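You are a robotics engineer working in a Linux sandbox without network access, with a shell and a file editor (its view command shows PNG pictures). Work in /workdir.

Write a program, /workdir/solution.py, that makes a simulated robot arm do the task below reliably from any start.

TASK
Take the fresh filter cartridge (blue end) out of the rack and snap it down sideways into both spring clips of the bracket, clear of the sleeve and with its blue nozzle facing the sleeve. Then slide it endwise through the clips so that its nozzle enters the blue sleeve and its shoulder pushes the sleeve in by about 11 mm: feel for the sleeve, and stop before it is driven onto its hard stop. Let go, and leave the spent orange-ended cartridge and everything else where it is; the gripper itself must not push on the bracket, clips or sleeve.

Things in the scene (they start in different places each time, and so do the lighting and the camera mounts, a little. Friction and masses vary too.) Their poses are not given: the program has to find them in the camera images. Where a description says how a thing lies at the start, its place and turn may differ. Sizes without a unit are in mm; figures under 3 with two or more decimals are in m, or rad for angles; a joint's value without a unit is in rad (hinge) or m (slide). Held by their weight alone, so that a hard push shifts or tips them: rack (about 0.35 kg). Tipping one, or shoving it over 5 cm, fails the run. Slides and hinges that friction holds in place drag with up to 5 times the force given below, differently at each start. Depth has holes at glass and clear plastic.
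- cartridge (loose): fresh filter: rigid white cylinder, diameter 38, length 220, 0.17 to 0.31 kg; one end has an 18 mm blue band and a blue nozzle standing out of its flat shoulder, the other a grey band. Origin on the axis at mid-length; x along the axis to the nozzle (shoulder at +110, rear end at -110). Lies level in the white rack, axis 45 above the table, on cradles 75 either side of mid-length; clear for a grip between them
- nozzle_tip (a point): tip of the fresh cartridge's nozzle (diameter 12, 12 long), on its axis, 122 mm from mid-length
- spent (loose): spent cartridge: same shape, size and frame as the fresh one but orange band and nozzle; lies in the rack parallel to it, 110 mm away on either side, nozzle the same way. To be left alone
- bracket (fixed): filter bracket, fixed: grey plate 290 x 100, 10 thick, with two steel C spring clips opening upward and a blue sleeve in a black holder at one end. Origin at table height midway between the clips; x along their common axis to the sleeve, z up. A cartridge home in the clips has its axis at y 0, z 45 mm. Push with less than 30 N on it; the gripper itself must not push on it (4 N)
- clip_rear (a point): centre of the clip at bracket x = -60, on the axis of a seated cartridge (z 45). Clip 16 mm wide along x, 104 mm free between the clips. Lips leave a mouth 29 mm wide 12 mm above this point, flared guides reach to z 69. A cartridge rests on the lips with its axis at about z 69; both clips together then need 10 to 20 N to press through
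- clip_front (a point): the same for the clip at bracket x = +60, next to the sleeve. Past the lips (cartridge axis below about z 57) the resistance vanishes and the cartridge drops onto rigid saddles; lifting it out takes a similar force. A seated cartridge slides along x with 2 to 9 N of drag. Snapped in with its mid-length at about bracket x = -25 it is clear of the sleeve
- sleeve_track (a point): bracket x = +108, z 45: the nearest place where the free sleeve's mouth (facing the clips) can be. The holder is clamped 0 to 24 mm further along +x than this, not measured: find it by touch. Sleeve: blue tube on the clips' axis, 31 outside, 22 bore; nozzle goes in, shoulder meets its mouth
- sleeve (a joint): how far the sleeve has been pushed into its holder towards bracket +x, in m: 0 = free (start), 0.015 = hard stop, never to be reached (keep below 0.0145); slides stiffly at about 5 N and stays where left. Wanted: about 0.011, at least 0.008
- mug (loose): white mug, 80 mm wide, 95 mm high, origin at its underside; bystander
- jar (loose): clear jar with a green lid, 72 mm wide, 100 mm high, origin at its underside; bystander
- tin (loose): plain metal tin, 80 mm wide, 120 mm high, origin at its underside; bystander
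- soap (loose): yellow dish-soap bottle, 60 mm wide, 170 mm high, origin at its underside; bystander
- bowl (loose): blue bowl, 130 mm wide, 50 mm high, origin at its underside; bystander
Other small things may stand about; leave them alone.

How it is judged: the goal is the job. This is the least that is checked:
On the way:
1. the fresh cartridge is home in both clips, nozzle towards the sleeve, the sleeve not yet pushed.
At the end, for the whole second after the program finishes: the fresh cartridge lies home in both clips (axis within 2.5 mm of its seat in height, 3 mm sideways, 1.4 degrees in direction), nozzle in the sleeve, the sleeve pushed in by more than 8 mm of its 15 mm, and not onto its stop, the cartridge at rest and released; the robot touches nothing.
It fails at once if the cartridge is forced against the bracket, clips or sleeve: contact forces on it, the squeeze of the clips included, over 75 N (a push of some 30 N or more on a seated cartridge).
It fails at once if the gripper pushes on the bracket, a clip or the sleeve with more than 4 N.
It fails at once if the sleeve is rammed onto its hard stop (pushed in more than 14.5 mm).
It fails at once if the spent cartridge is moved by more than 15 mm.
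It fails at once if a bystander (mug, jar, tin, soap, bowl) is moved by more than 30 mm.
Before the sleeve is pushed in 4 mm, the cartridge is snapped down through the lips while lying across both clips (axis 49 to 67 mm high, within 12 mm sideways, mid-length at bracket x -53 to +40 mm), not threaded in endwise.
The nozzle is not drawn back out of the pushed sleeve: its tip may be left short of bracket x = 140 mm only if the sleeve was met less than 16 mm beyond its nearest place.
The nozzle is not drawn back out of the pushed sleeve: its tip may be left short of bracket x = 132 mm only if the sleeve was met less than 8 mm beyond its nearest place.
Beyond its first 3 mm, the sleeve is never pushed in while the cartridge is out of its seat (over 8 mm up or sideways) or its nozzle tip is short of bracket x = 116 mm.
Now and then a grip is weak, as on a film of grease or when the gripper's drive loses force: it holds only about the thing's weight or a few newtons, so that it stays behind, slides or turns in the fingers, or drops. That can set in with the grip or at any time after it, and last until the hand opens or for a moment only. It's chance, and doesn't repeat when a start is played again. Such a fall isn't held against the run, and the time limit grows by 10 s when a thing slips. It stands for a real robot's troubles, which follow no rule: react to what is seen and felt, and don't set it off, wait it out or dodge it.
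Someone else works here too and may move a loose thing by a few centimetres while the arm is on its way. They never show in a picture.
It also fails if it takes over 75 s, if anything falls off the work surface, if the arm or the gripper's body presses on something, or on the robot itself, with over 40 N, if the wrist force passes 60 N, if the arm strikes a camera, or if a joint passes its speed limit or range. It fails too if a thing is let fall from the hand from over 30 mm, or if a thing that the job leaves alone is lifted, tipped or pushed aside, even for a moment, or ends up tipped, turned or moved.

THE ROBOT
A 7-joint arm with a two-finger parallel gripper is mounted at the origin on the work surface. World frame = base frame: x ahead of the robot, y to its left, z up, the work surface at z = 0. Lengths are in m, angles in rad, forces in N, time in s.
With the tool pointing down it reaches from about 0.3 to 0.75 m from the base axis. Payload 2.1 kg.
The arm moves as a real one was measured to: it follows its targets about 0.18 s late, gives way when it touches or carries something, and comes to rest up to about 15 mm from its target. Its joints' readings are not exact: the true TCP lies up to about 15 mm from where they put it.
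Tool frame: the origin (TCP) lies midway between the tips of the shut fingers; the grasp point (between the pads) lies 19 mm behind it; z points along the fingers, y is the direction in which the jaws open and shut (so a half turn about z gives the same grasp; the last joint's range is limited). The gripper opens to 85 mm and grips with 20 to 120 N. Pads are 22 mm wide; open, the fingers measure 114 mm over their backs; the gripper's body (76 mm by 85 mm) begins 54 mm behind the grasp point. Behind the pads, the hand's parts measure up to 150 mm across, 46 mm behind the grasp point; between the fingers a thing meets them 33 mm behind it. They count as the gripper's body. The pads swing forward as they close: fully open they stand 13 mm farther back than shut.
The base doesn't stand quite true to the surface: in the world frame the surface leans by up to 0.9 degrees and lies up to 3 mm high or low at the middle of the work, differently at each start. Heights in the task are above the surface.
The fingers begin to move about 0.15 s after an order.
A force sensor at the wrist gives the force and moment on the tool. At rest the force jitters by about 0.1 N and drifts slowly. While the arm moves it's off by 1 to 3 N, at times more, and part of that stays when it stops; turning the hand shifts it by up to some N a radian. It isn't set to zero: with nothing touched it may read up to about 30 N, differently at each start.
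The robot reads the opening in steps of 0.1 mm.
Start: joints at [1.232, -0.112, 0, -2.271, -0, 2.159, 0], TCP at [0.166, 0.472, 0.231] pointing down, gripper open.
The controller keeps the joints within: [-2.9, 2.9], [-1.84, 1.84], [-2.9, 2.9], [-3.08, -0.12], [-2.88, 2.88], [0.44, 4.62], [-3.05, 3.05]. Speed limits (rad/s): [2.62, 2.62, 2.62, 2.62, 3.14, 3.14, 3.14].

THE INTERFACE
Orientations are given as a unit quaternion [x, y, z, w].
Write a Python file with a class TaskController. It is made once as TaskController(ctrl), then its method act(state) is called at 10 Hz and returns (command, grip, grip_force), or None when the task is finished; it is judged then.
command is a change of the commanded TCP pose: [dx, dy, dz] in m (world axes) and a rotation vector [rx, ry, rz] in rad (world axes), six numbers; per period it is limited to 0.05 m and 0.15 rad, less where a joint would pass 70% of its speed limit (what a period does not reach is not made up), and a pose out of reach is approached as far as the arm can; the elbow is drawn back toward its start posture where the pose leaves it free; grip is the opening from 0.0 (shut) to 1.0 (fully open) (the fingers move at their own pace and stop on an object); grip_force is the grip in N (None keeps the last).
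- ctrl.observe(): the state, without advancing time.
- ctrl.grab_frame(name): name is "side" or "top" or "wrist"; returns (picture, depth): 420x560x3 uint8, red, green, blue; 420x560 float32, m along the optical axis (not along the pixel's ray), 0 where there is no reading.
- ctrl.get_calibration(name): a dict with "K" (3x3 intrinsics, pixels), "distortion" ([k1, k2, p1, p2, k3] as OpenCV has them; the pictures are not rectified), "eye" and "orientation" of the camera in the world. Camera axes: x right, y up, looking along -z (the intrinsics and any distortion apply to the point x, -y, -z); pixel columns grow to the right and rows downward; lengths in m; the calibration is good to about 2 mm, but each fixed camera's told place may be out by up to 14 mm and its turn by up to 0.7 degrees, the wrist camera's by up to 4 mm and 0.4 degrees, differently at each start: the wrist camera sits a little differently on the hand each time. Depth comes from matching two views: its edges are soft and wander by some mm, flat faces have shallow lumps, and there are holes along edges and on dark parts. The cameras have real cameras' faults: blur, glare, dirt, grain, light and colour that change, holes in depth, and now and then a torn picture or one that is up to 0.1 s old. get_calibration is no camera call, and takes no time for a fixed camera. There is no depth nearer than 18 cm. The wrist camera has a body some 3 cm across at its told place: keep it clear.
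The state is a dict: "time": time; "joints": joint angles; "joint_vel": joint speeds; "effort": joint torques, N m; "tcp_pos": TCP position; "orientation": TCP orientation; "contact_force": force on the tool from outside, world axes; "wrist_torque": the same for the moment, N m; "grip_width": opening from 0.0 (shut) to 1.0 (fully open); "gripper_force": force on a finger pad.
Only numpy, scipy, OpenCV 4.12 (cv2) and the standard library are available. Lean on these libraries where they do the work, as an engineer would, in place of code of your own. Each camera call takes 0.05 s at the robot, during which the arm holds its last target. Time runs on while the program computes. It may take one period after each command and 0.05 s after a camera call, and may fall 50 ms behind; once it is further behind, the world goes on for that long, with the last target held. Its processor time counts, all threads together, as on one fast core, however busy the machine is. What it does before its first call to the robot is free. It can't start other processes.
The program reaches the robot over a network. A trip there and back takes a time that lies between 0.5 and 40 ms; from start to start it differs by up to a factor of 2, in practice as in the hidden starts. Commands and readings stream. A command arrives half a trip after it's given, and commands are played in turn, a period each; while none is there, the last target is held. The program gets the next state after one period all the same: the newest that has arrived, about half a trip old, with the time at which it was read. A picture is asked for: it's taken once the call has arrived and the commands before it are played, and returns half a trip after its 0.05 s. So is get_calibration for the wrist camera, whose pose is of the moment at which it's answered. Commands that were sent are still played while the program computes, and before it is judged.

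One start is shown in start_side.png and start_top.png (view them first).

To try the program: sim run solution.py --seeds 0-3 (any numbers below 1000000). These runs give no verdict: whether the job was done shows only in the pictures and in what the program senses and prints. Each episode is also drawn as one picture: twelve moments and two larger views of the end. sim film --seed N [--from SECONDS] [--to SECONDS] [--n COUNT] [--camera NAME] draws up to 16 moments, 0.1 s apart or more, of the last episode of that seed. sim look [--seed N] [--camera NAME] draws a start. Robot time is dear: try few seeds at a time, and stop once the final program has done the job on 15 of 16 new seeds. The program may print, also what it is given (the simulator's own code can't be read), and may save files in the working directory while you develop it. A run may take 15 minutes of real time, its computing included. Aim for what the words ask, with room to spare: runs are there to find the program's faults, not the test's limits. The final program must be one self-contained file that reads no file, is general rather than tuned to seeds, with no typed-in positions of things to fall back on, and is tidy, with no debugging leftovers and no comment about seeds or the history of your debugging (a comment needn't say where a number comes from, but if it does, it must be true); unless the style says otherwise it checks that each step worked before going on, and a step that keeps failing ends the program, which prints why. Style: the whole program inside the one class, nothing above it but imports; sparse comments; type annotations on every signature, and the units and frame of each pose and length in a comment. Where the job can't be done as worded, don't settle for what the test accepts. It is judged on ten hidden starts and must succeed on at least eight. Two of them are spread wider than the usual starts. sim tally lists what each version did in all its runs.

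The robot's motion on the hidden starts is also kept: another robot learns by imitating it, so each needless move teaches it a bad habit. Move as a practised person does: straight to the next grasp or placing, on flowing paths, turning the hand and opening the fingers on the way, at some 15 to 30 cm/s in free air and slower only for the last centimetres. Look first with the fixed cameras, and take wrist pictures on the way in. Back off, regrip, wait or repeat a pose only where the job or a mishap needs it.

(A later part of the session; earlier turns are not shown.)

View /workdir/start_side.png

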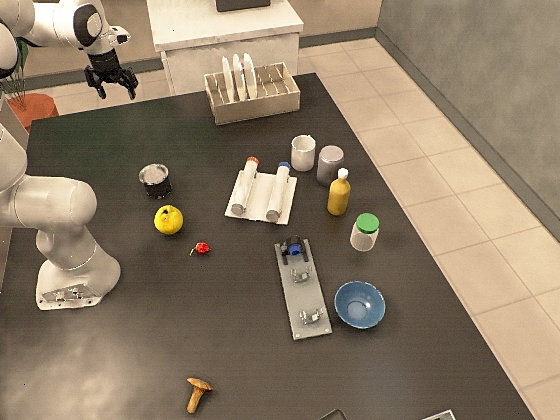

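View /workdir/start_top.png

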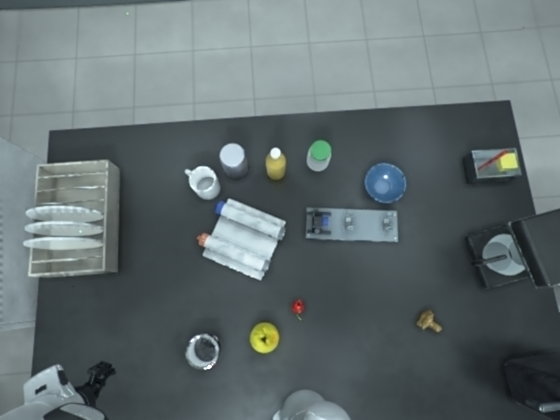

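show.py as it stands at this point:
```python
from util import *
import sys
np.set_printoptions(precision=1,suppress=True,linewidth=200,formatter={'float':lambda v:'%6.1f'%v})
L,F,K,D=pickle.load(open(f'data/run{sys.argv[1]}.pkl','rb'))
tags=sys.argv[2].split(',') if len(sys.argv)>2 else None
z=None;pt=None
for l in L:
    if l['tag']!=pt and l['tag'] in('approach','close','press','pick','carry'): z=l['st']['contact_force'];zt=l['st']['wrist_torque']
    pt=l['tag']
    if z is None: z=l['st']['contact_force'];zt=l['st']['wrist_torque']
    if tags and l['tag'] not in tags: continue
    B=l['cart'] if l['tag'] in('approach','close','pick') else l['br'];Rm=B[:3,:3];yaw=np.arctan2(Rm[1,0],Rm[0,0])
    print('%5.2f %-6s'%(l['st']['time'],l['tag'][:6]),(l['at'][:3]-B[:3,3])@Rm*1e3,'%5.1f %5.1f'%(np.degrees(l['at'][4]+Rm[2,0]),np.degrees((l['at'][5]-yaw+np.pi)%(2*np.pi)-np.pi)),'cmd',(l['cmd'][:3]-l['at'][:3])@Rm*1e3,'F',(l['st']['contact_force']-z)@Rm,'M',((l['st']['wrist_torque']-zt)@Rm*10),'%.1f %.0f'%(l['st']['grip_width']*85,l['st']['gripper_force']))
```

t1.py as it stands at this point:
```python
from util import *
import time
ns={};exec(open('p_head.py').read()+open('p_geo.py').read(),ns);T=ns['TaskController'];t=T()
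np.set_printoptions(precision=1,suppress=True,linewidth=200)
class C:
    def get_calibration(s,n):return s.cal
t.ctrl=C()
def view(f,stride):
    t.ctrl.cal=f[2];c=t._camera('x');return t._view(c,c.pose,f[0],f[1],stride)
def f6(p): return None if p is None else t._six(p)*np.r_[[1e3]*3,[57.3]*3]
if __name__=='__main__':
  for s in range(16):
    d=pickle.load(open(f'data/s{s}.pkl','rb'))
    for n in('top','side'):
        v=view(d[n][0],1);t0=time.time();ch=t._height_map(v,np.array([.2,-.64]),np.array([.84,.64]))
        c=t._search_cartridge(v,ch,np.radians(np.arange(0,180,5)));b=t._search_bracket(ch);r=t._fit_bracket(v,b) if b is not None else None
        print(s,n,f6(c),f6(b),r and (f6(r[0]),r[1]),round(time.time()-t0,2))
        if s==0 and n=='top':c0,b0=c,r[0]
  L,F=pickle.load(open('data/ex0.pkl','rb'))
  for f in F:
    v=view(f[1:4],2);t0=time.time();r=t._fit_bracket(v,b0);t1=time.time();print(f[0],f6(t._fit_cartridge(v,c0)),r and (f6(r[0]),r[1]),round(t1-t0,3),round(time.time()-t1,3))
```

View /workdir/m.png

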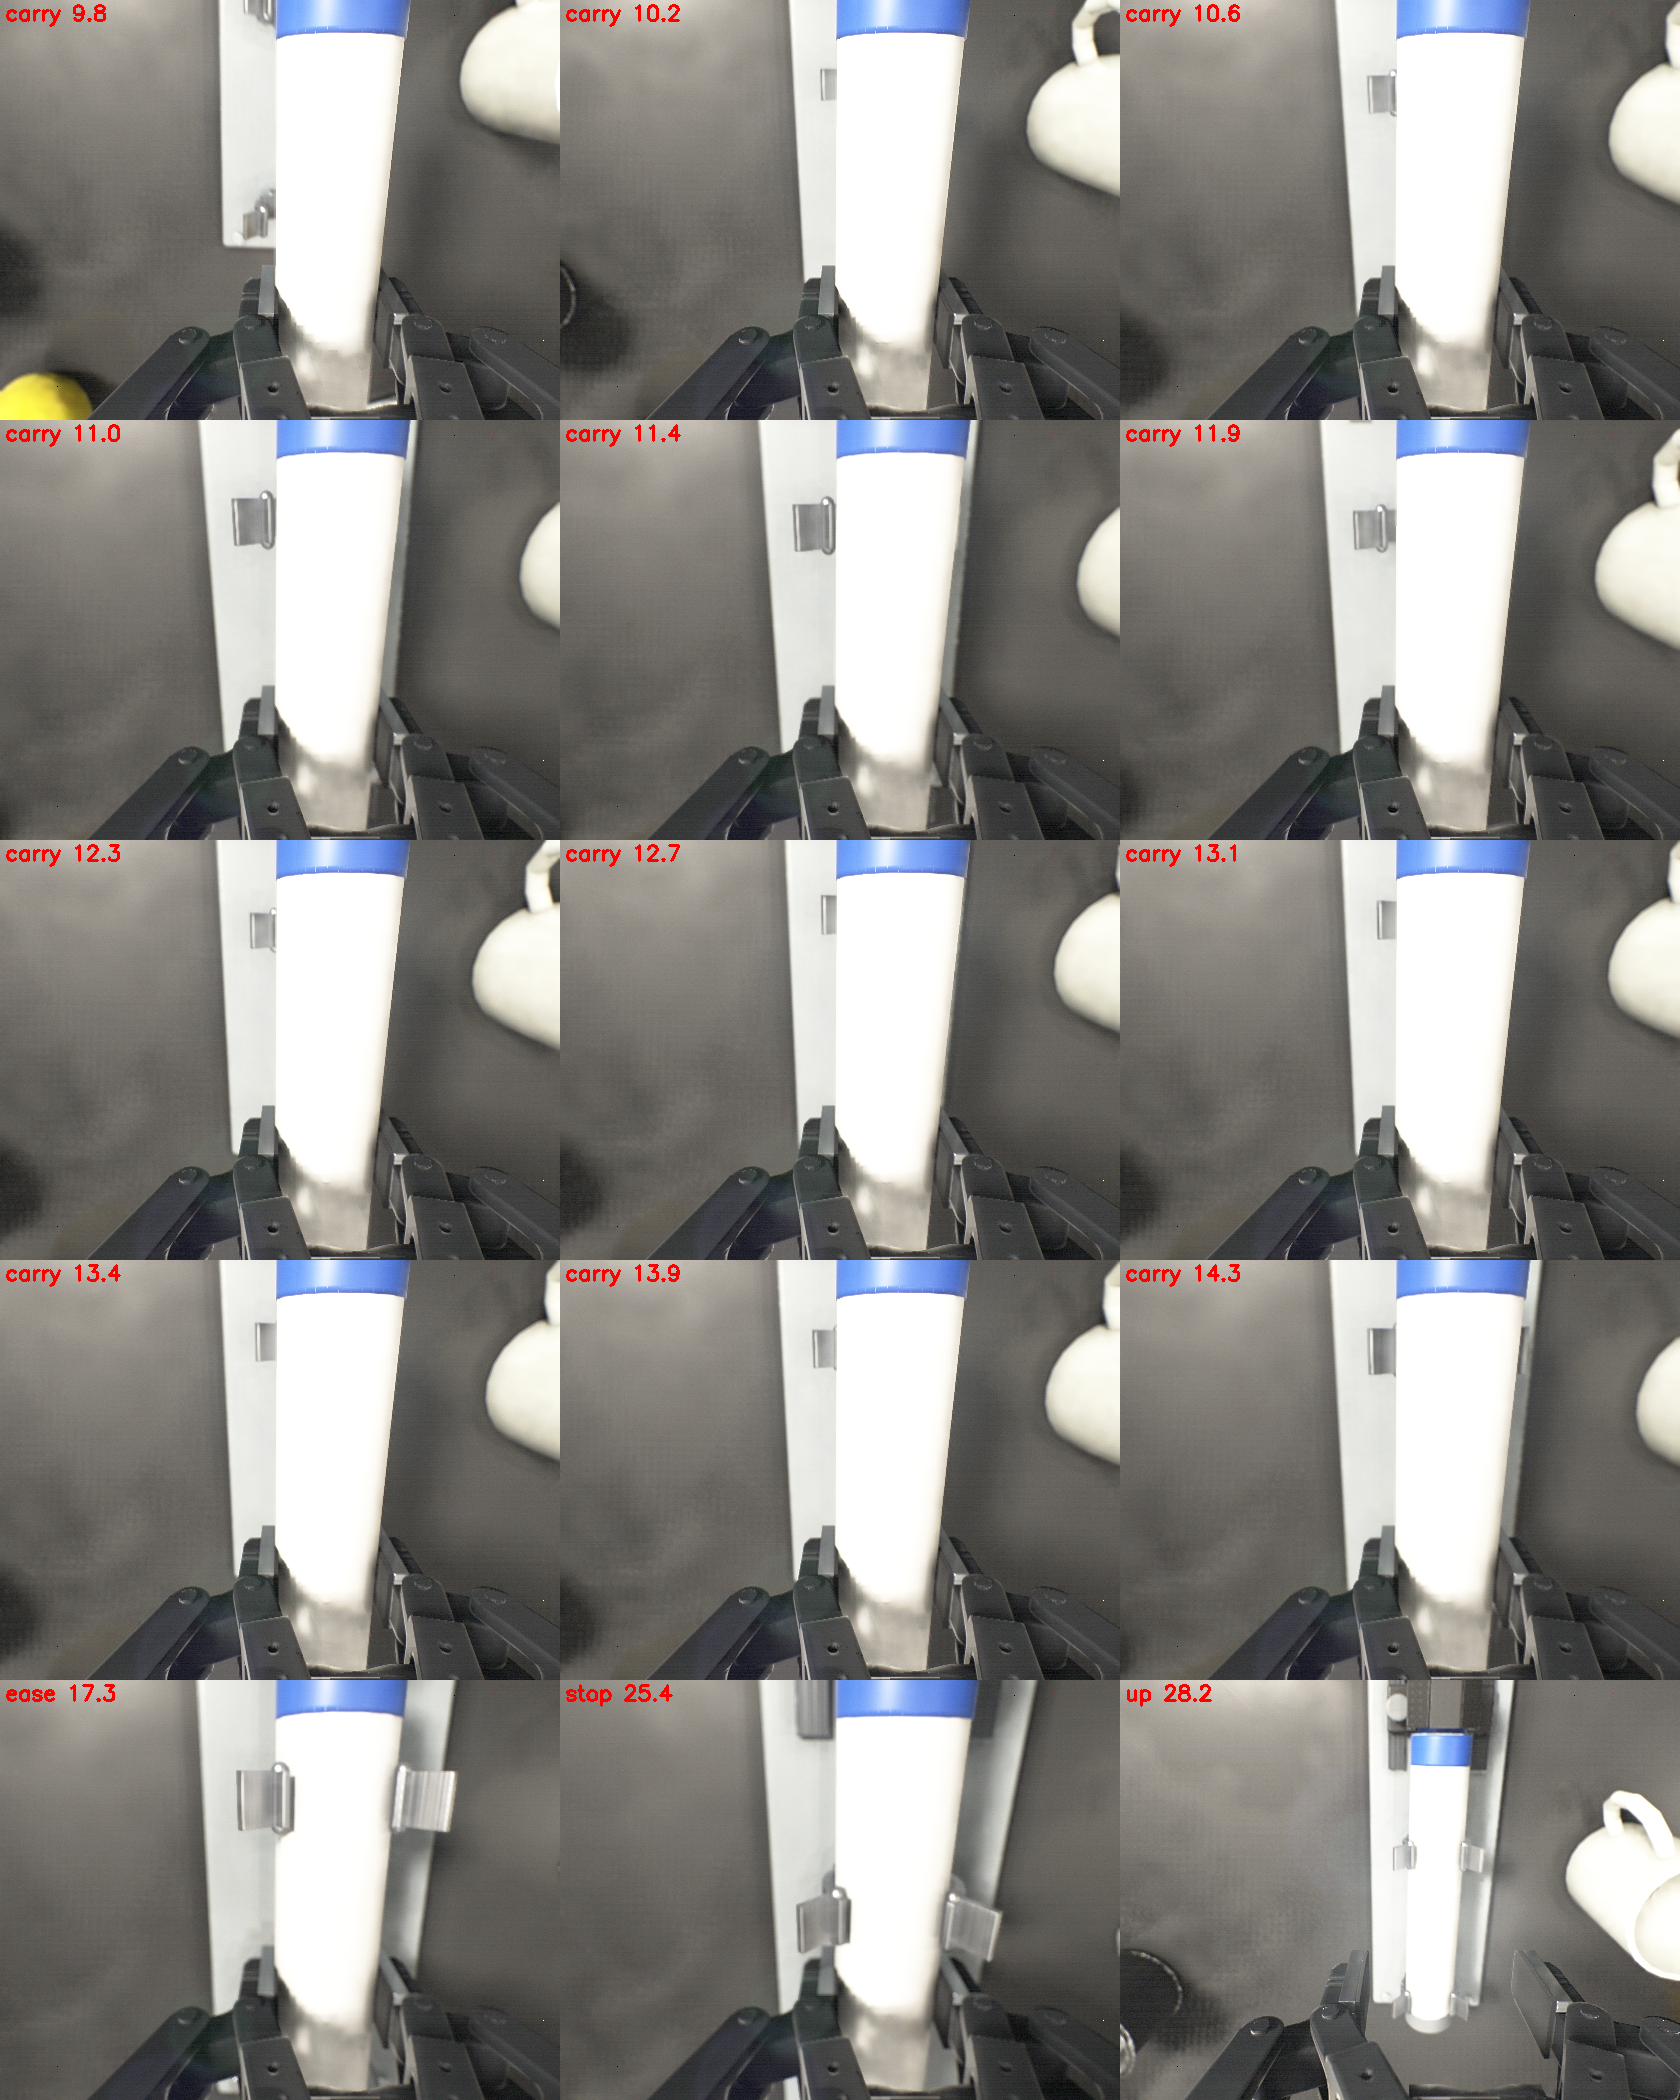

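```bash
cd /workdir; python3 show.py 0 | awk '$1>13.5 && $1<17'
cat > t2.py <<'E'
from t1 import *
from types import SimpleNamespace as V
def load(s):
    L,F,K,D=pickle.load(open(f'data/run{s}.pkl','rb'))
    t.ctrl.cal=dict(K=K,distortion=D,eye=np.zeros(3),orientation=[0,0,0,1]);cam=t._camera('w')
    for f in F: f['v']=t._view(cam,f['pose'],f['pic'],f['depth'],2);f['v'].hand=f['hand']
    return L,F
E
python3 -c "
from t2 import *
L,F=load(0);f=F[-1];v=f['v'];b=t._fit_bracket(v,f['br'])[0]
c=t._fit_cartridge(v,b@t._pose(.02,0,.045));print(f6(np.linalg.inv(b)@c))
x,y=np.meshgrid(np.arange(.085,.125,.0005),np.linspace(-.005,.005,9))
col=t._sample(v,v.picture,t._apply(c,np.dstack([x,y,0*x+.0155]))).mean(0)
for a,k in zip(x[0],col):
  if a>.105:print(round(a*1e3,1),k)
o=[cv2.resize(f['pic'][20:120,260:380,::-1],None,fx=6,fy=6,interpolation=cv2.INTER_CUBIC)[:420,:560]]
for f in F:
  if f['t']>9.7 and f['t']<11.1 or 13.5<f['t']<14.5: o.append(hcol(t._local(b,t._apply(f['pose'],f['v'].camera.rays*f['depth'][...,None]))[...,2],valid=f['depth']>0))
cv2.imwrite('m.png',np.vstack([np.hstack(o[:3]),np.hstack(o[3:6])]))
for s in range(16):
  d=pickle.load(open(f'data/s{s}.pkl','rb'));h=t._holes(d['wrist'][0][1])
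  l=310-int(np.median(h[292:325,310::-1].argmax(1)));r=310+int(np.median(h[292:325,310:].argmax(1)))
  print(s,np.median(330-h[330:250:-1,l-16:l-6].argmin(0)),np.median(330-h[330:250:-1,r+12:r+22].argmin(0)),end=' | ')
"
```

View /workdir/m.png

```text
13.59 carry  [ -26.2    1.0  112.6]   0.1  -0.2 cmd [  10.8   -5.8   -6.8] F [  -0.7    1.6   -1.0] M [   2.7    0.0   -0.5] 35.5 100
13.69 carry  [ -25.7    0.8  112.6]   0.1  -0.3 cmd [  10.7   -5.8  -19.7] F [  -0.7    1.6   -0.8] M [   2.8    0.2   -0.4] 35.5 100
13.88 carry  [ -24.6    0.7  107.5]  -0.0  -0.4 cmd [   9.8   -6.0  -25.6] F [  -0.8    2.0   -0.0] M [   2.9    0.1   -0.4] 35.5 100
13.98 carry  [ -24.2    0.8   99.5]  -0.0  -0.3 cmd [   9.5   -6.5  -22.0] F [  -0.6    1.8   -0.2] M [   2.6    0.0   -0.7] 35.5 100
14.08 carry  [ -24.2    0.9   91.1]   0.0  -0.3 cmd [   9.7   -6.9  -14.7] F [  -0.5    1.8    0.0] M [   2.6    0.1   -0.5] 35.5 100
14.28 press  [ -24.0   -0.1   77.5]   0.1  -0.1 cmd [   9.5   -6.5   -3.1] F [   0.0    0.0    0.0] M [   0.0    0.0    0.0] 35.5 100
14.38 press  [ -23.8   -0.7   74.2]   0.1  -0.1 cmd [   9.2   -5.9   -2.8] F [  -0.2   -0.1    0.1] M [  -0.1    0.1   -0.0] 35.5 100
14.48 press  [ -23.4   -1.2   73.3]   0.0  -0.1 cmd [   8.8   -5.4   -4.9] F [   0.0   -0.1    0.6] M [  -0.4    0.2    0.0] 35.5 100
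14.58 press  [ -23.1   -1.4   72.7]  -0.0  -0.1 cmd [   8.5   -5.1   -7.3] F [   0.1   -0.0    0.3] M [   0.0    0.1   -0.0] 35.5 100
14.68 press  [ -22.8   -1.4   71.4]  -0.0  -0.0 cmd [   8.2   -5.1   -9.1] F [   0.0    0.9    1.6] M [   2.0   -0.6    0.8] 35.5 100
14.78 press  [ -22.0   -0.7   70.1]  -0.1   0.1 cmd [   7.3   -5.8  -10.8] F [  -0.1    1.7    3.2] M [   4.5   -0.1    0.8] 35.5 100
14.88 press  [ -21.1   -0.1   69.1]  -0.1   0.2 cmd [   6.4   -6.4  -12.7] F [  -0.9    1.5    5.3] M [   4.0    1.8    1.8] 35.5 100
14.98 press  [ -20.8   -0.1   68.7]  -0.2   0.3 cmd [   6.1   -6.4  -15.3] F [  -0.9    2.3    6.5] M [   5.9    2.4    1.7] 35.5 100
15.08 press  [ -20.5   -0.1   68.3]  -0.2   0.4 cmd [   5.8   -6.3  -18.0] F [  -1.1    2.7    8.3] M [   6.7    3.3    1.6] 35.5 100
15.18 press  [ -20.2   -0.1   67.9]  -0.2   0.4 cmd [   5.5   -6.3  -20.5] F [  -1.5    3.2    9.9] M [   7.9    3.9    1.7] 35.5 101
15.28 press  [ -19.9   -0.2   67.5]  -0.3   0.4 cmd [   5.1   -6.1  -23.1] F [  -1.8    3.2   11.4] M [   8.9    4.6    1.8] 35.5 101
15.38 press  [ -19.5   -0.3   66.9]  -0.4   0.4 cmd [   4.7   -6.1  -25.6] F [  -2.4    3.7   12.6] M [   9.9    5.2    1.8] 35.5 101
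15.48 press  [ -19.1   -0.3   66.3]  -0.4   0.4 cmd [   4.2   -6.0  -28.0] F [  -2.3    4.4   14.1] M [  10.7    5.4    1.6] 35.5 101
15.58 press  [ -18.5   -0.3   65.6]  -0.5   0.4 cmd [   3.7   -6.0  -30.3] F [  -2.6    4.0   15.1] M [  11.4    5.6    1.9] 35.5 101
15.68 press  [ -18.0   -0.4   64.8]  -0.6   0.4 cmd [   3.1   -5.9  -32.4] F [  -2.0    3.9   16.1] M [  12.0    5.2    1.9] 35.5 101
15.78 press  [ -17.4   -0.3   63.6]  -0.7   0.4 cmd [   2.4   -5.9  -34.2] F [  -1.9    4.4   16.7] M [  12.4    4.8    1.7] 35.5 101
15.88 press  [ -16.6   -0.3   62.0]  -0.8   0.4 cmd [   1.7   -5.9  -35.7] F [  -1.6    4.6   16.8] M [  12.3    3.2    1.8] 35.5 101
15.98 press  [ -15.9   -0.3   59.5]  -0.9   0.4 cmd [   0.9   -5.9  -36.2] F [  -0.8    4.2   15.0] M [  11.1    0.1    1.8] 35.5 101
16.08 press  [ -15.3    0.0   54.6]  -1.0   0.4 cmd [   0.3   -6.2  -34.3] F [   0.8    1.9    8.3] M [   6.3   -4.1    1.6] 35.5 101
16.18 ease   [ -16.7    0.6   43.9]  -0.9   0.4 cmd [  -1.0   -4.0   -6.5] F [ -18.1   18.2  113.7] M [  48.9   37.6    9.5] 35.5 119
16.28 ease   [ -16.5    0.3   44.2]  -0.9   0.5 cmd [  -1.6   -2.9   -4.0] F [  -3.1    5.7   18.9] M [  15.1   10.9    2.7] 35.5 102
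16.38 ease   [ -16.5    0.3   44.4]  -0.9   0.5 cmd [  -1.9   -2.2   -2.4] F [  -1.5    4.2   11.6] M [  11.1    6.6    2.6] 35.5 101
16.48 ease   [ -16.5    0.3   44.4]  -0.9   0.6 cmd [  -2.0   -1.7   -1.0] F [  -0.9    3.4    9.7] M [   9.2    5.2    2.3] 35.5 101
16.58 ease   [ -16.4    0.3   44.4]  -0.9   0.6 cmd [  -2.2   -1.3    0.3] F [  -0.5    3.1    8.6] M [   8.1    4.5    2.1] 35.5 101
16.68 ease   [ -16.4    0.3   44.5]  -0.9   0.6 cmd [  -2.2   -0.8    1.3] F [  -0.3    2.9    7.3] M [   7.3    3.9    2.2] 35.5 101
16.78 ease   [ -16.4    0.3   44.5]  -0.9   0.6 cmd [  -2.2   -0.5    2.3] F [  -0.1    2.5    6.6] M [   6.5    3.2    1.9] 35.5 101
16.88 ease   [ -16.4    0.3   44.5]  -0.9   0.6 cmd [  -2.2   -0.1    3.2] F [   0.1    2.0    5.9] M [   5.5    2.8    1.9] 35.5 101
16.98 ease   [ -16.4    0.3   44.5]  -0.9   0.6 cmd [  -2.2    0.0    4.0] F [   0.3    1.7    5.3] M [   4.8    2.4    1.5] 35.5 101
[19.5 -0.3 44.8  0.   0.1  0.1]
105.0 [160.9 198.4 253.4]
105.5 [161.  198.1 253.3]
106.0 [161.9 198.7 253.6]
106.5 [162.3 198.8 253.3]
107.0 [164.  200.3 253.4]
107.5 [166.1 202.6 253.7]
108.0 [163.8 200.4 252.7]
108.5 [154.7 189.2 242. ]
109.0 [183.8 209.8 250.7]
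109.5 [209.7 222.9 247.2]
110.0 [199.1 200.6 212.7]
110.5 [137.3 133.6 146.1]
111.0 [ 78.5  77.5 100.6]
111.5 [56.3 60.8 94.3]
112.0 [56.2 63.7 99.5]
112.5 [ 72.   78.9 106.9]
113.0 [105.7 109.7 123.6]
113.5 [132.  132.3 132.7]
114.0 [140.3 137.8 131.2]
114.5 [133.2 129.4 121.4]
115.0 [134.5 130.1 122.9]
115.5 [134.7 130.5 123.5]
116.0 [135.3 131.1 123.9]
116.5 [134.9 130.3 123.3]
117.0 [135.3 131.2 124.3]
117.5 [135.2 131.8 124.7]
118.0 [134.7 131.6 124.3]
118.5 [134.1 131.3 123.5]
119.0 [133.7 130.6 122.7]
119.5 [134.6 131.2 123.7]
120.0 [135.4 131.8 124.6]
120.5 [135.1 131.5 124.3]
121.0 [135.6 131.5 124.6]
121.5 [136.1 131.6 124.8]
122.0 [135.7 131.3 124.4]
122.5 [135.6 131.4 124.3]
123.0 [134.8 130.9 123.5]
123.5 [135.7 131.7 124.8]
124.0 [135.8 131.6 124.5]
124.5 [136.1 131.8 124.5]
0 279.5 277.0 | 1 275.0 274.5 | 2 278.0 276.0 | 3 271.0 272.0 | 4 264.0 263.5 | 5 263.0 264.0 | 6 274.0 273.0 | 7 269.0 273.0 | 8 273.0 273.5 | 9 270.0 270.5 | 10 273.5 273.0 | 11 275.0 278.5 | 12 269.5 270.0 | 13 272.0 273.0 | 14 277.0 275.0 | 15 271.5 272.0 |
```

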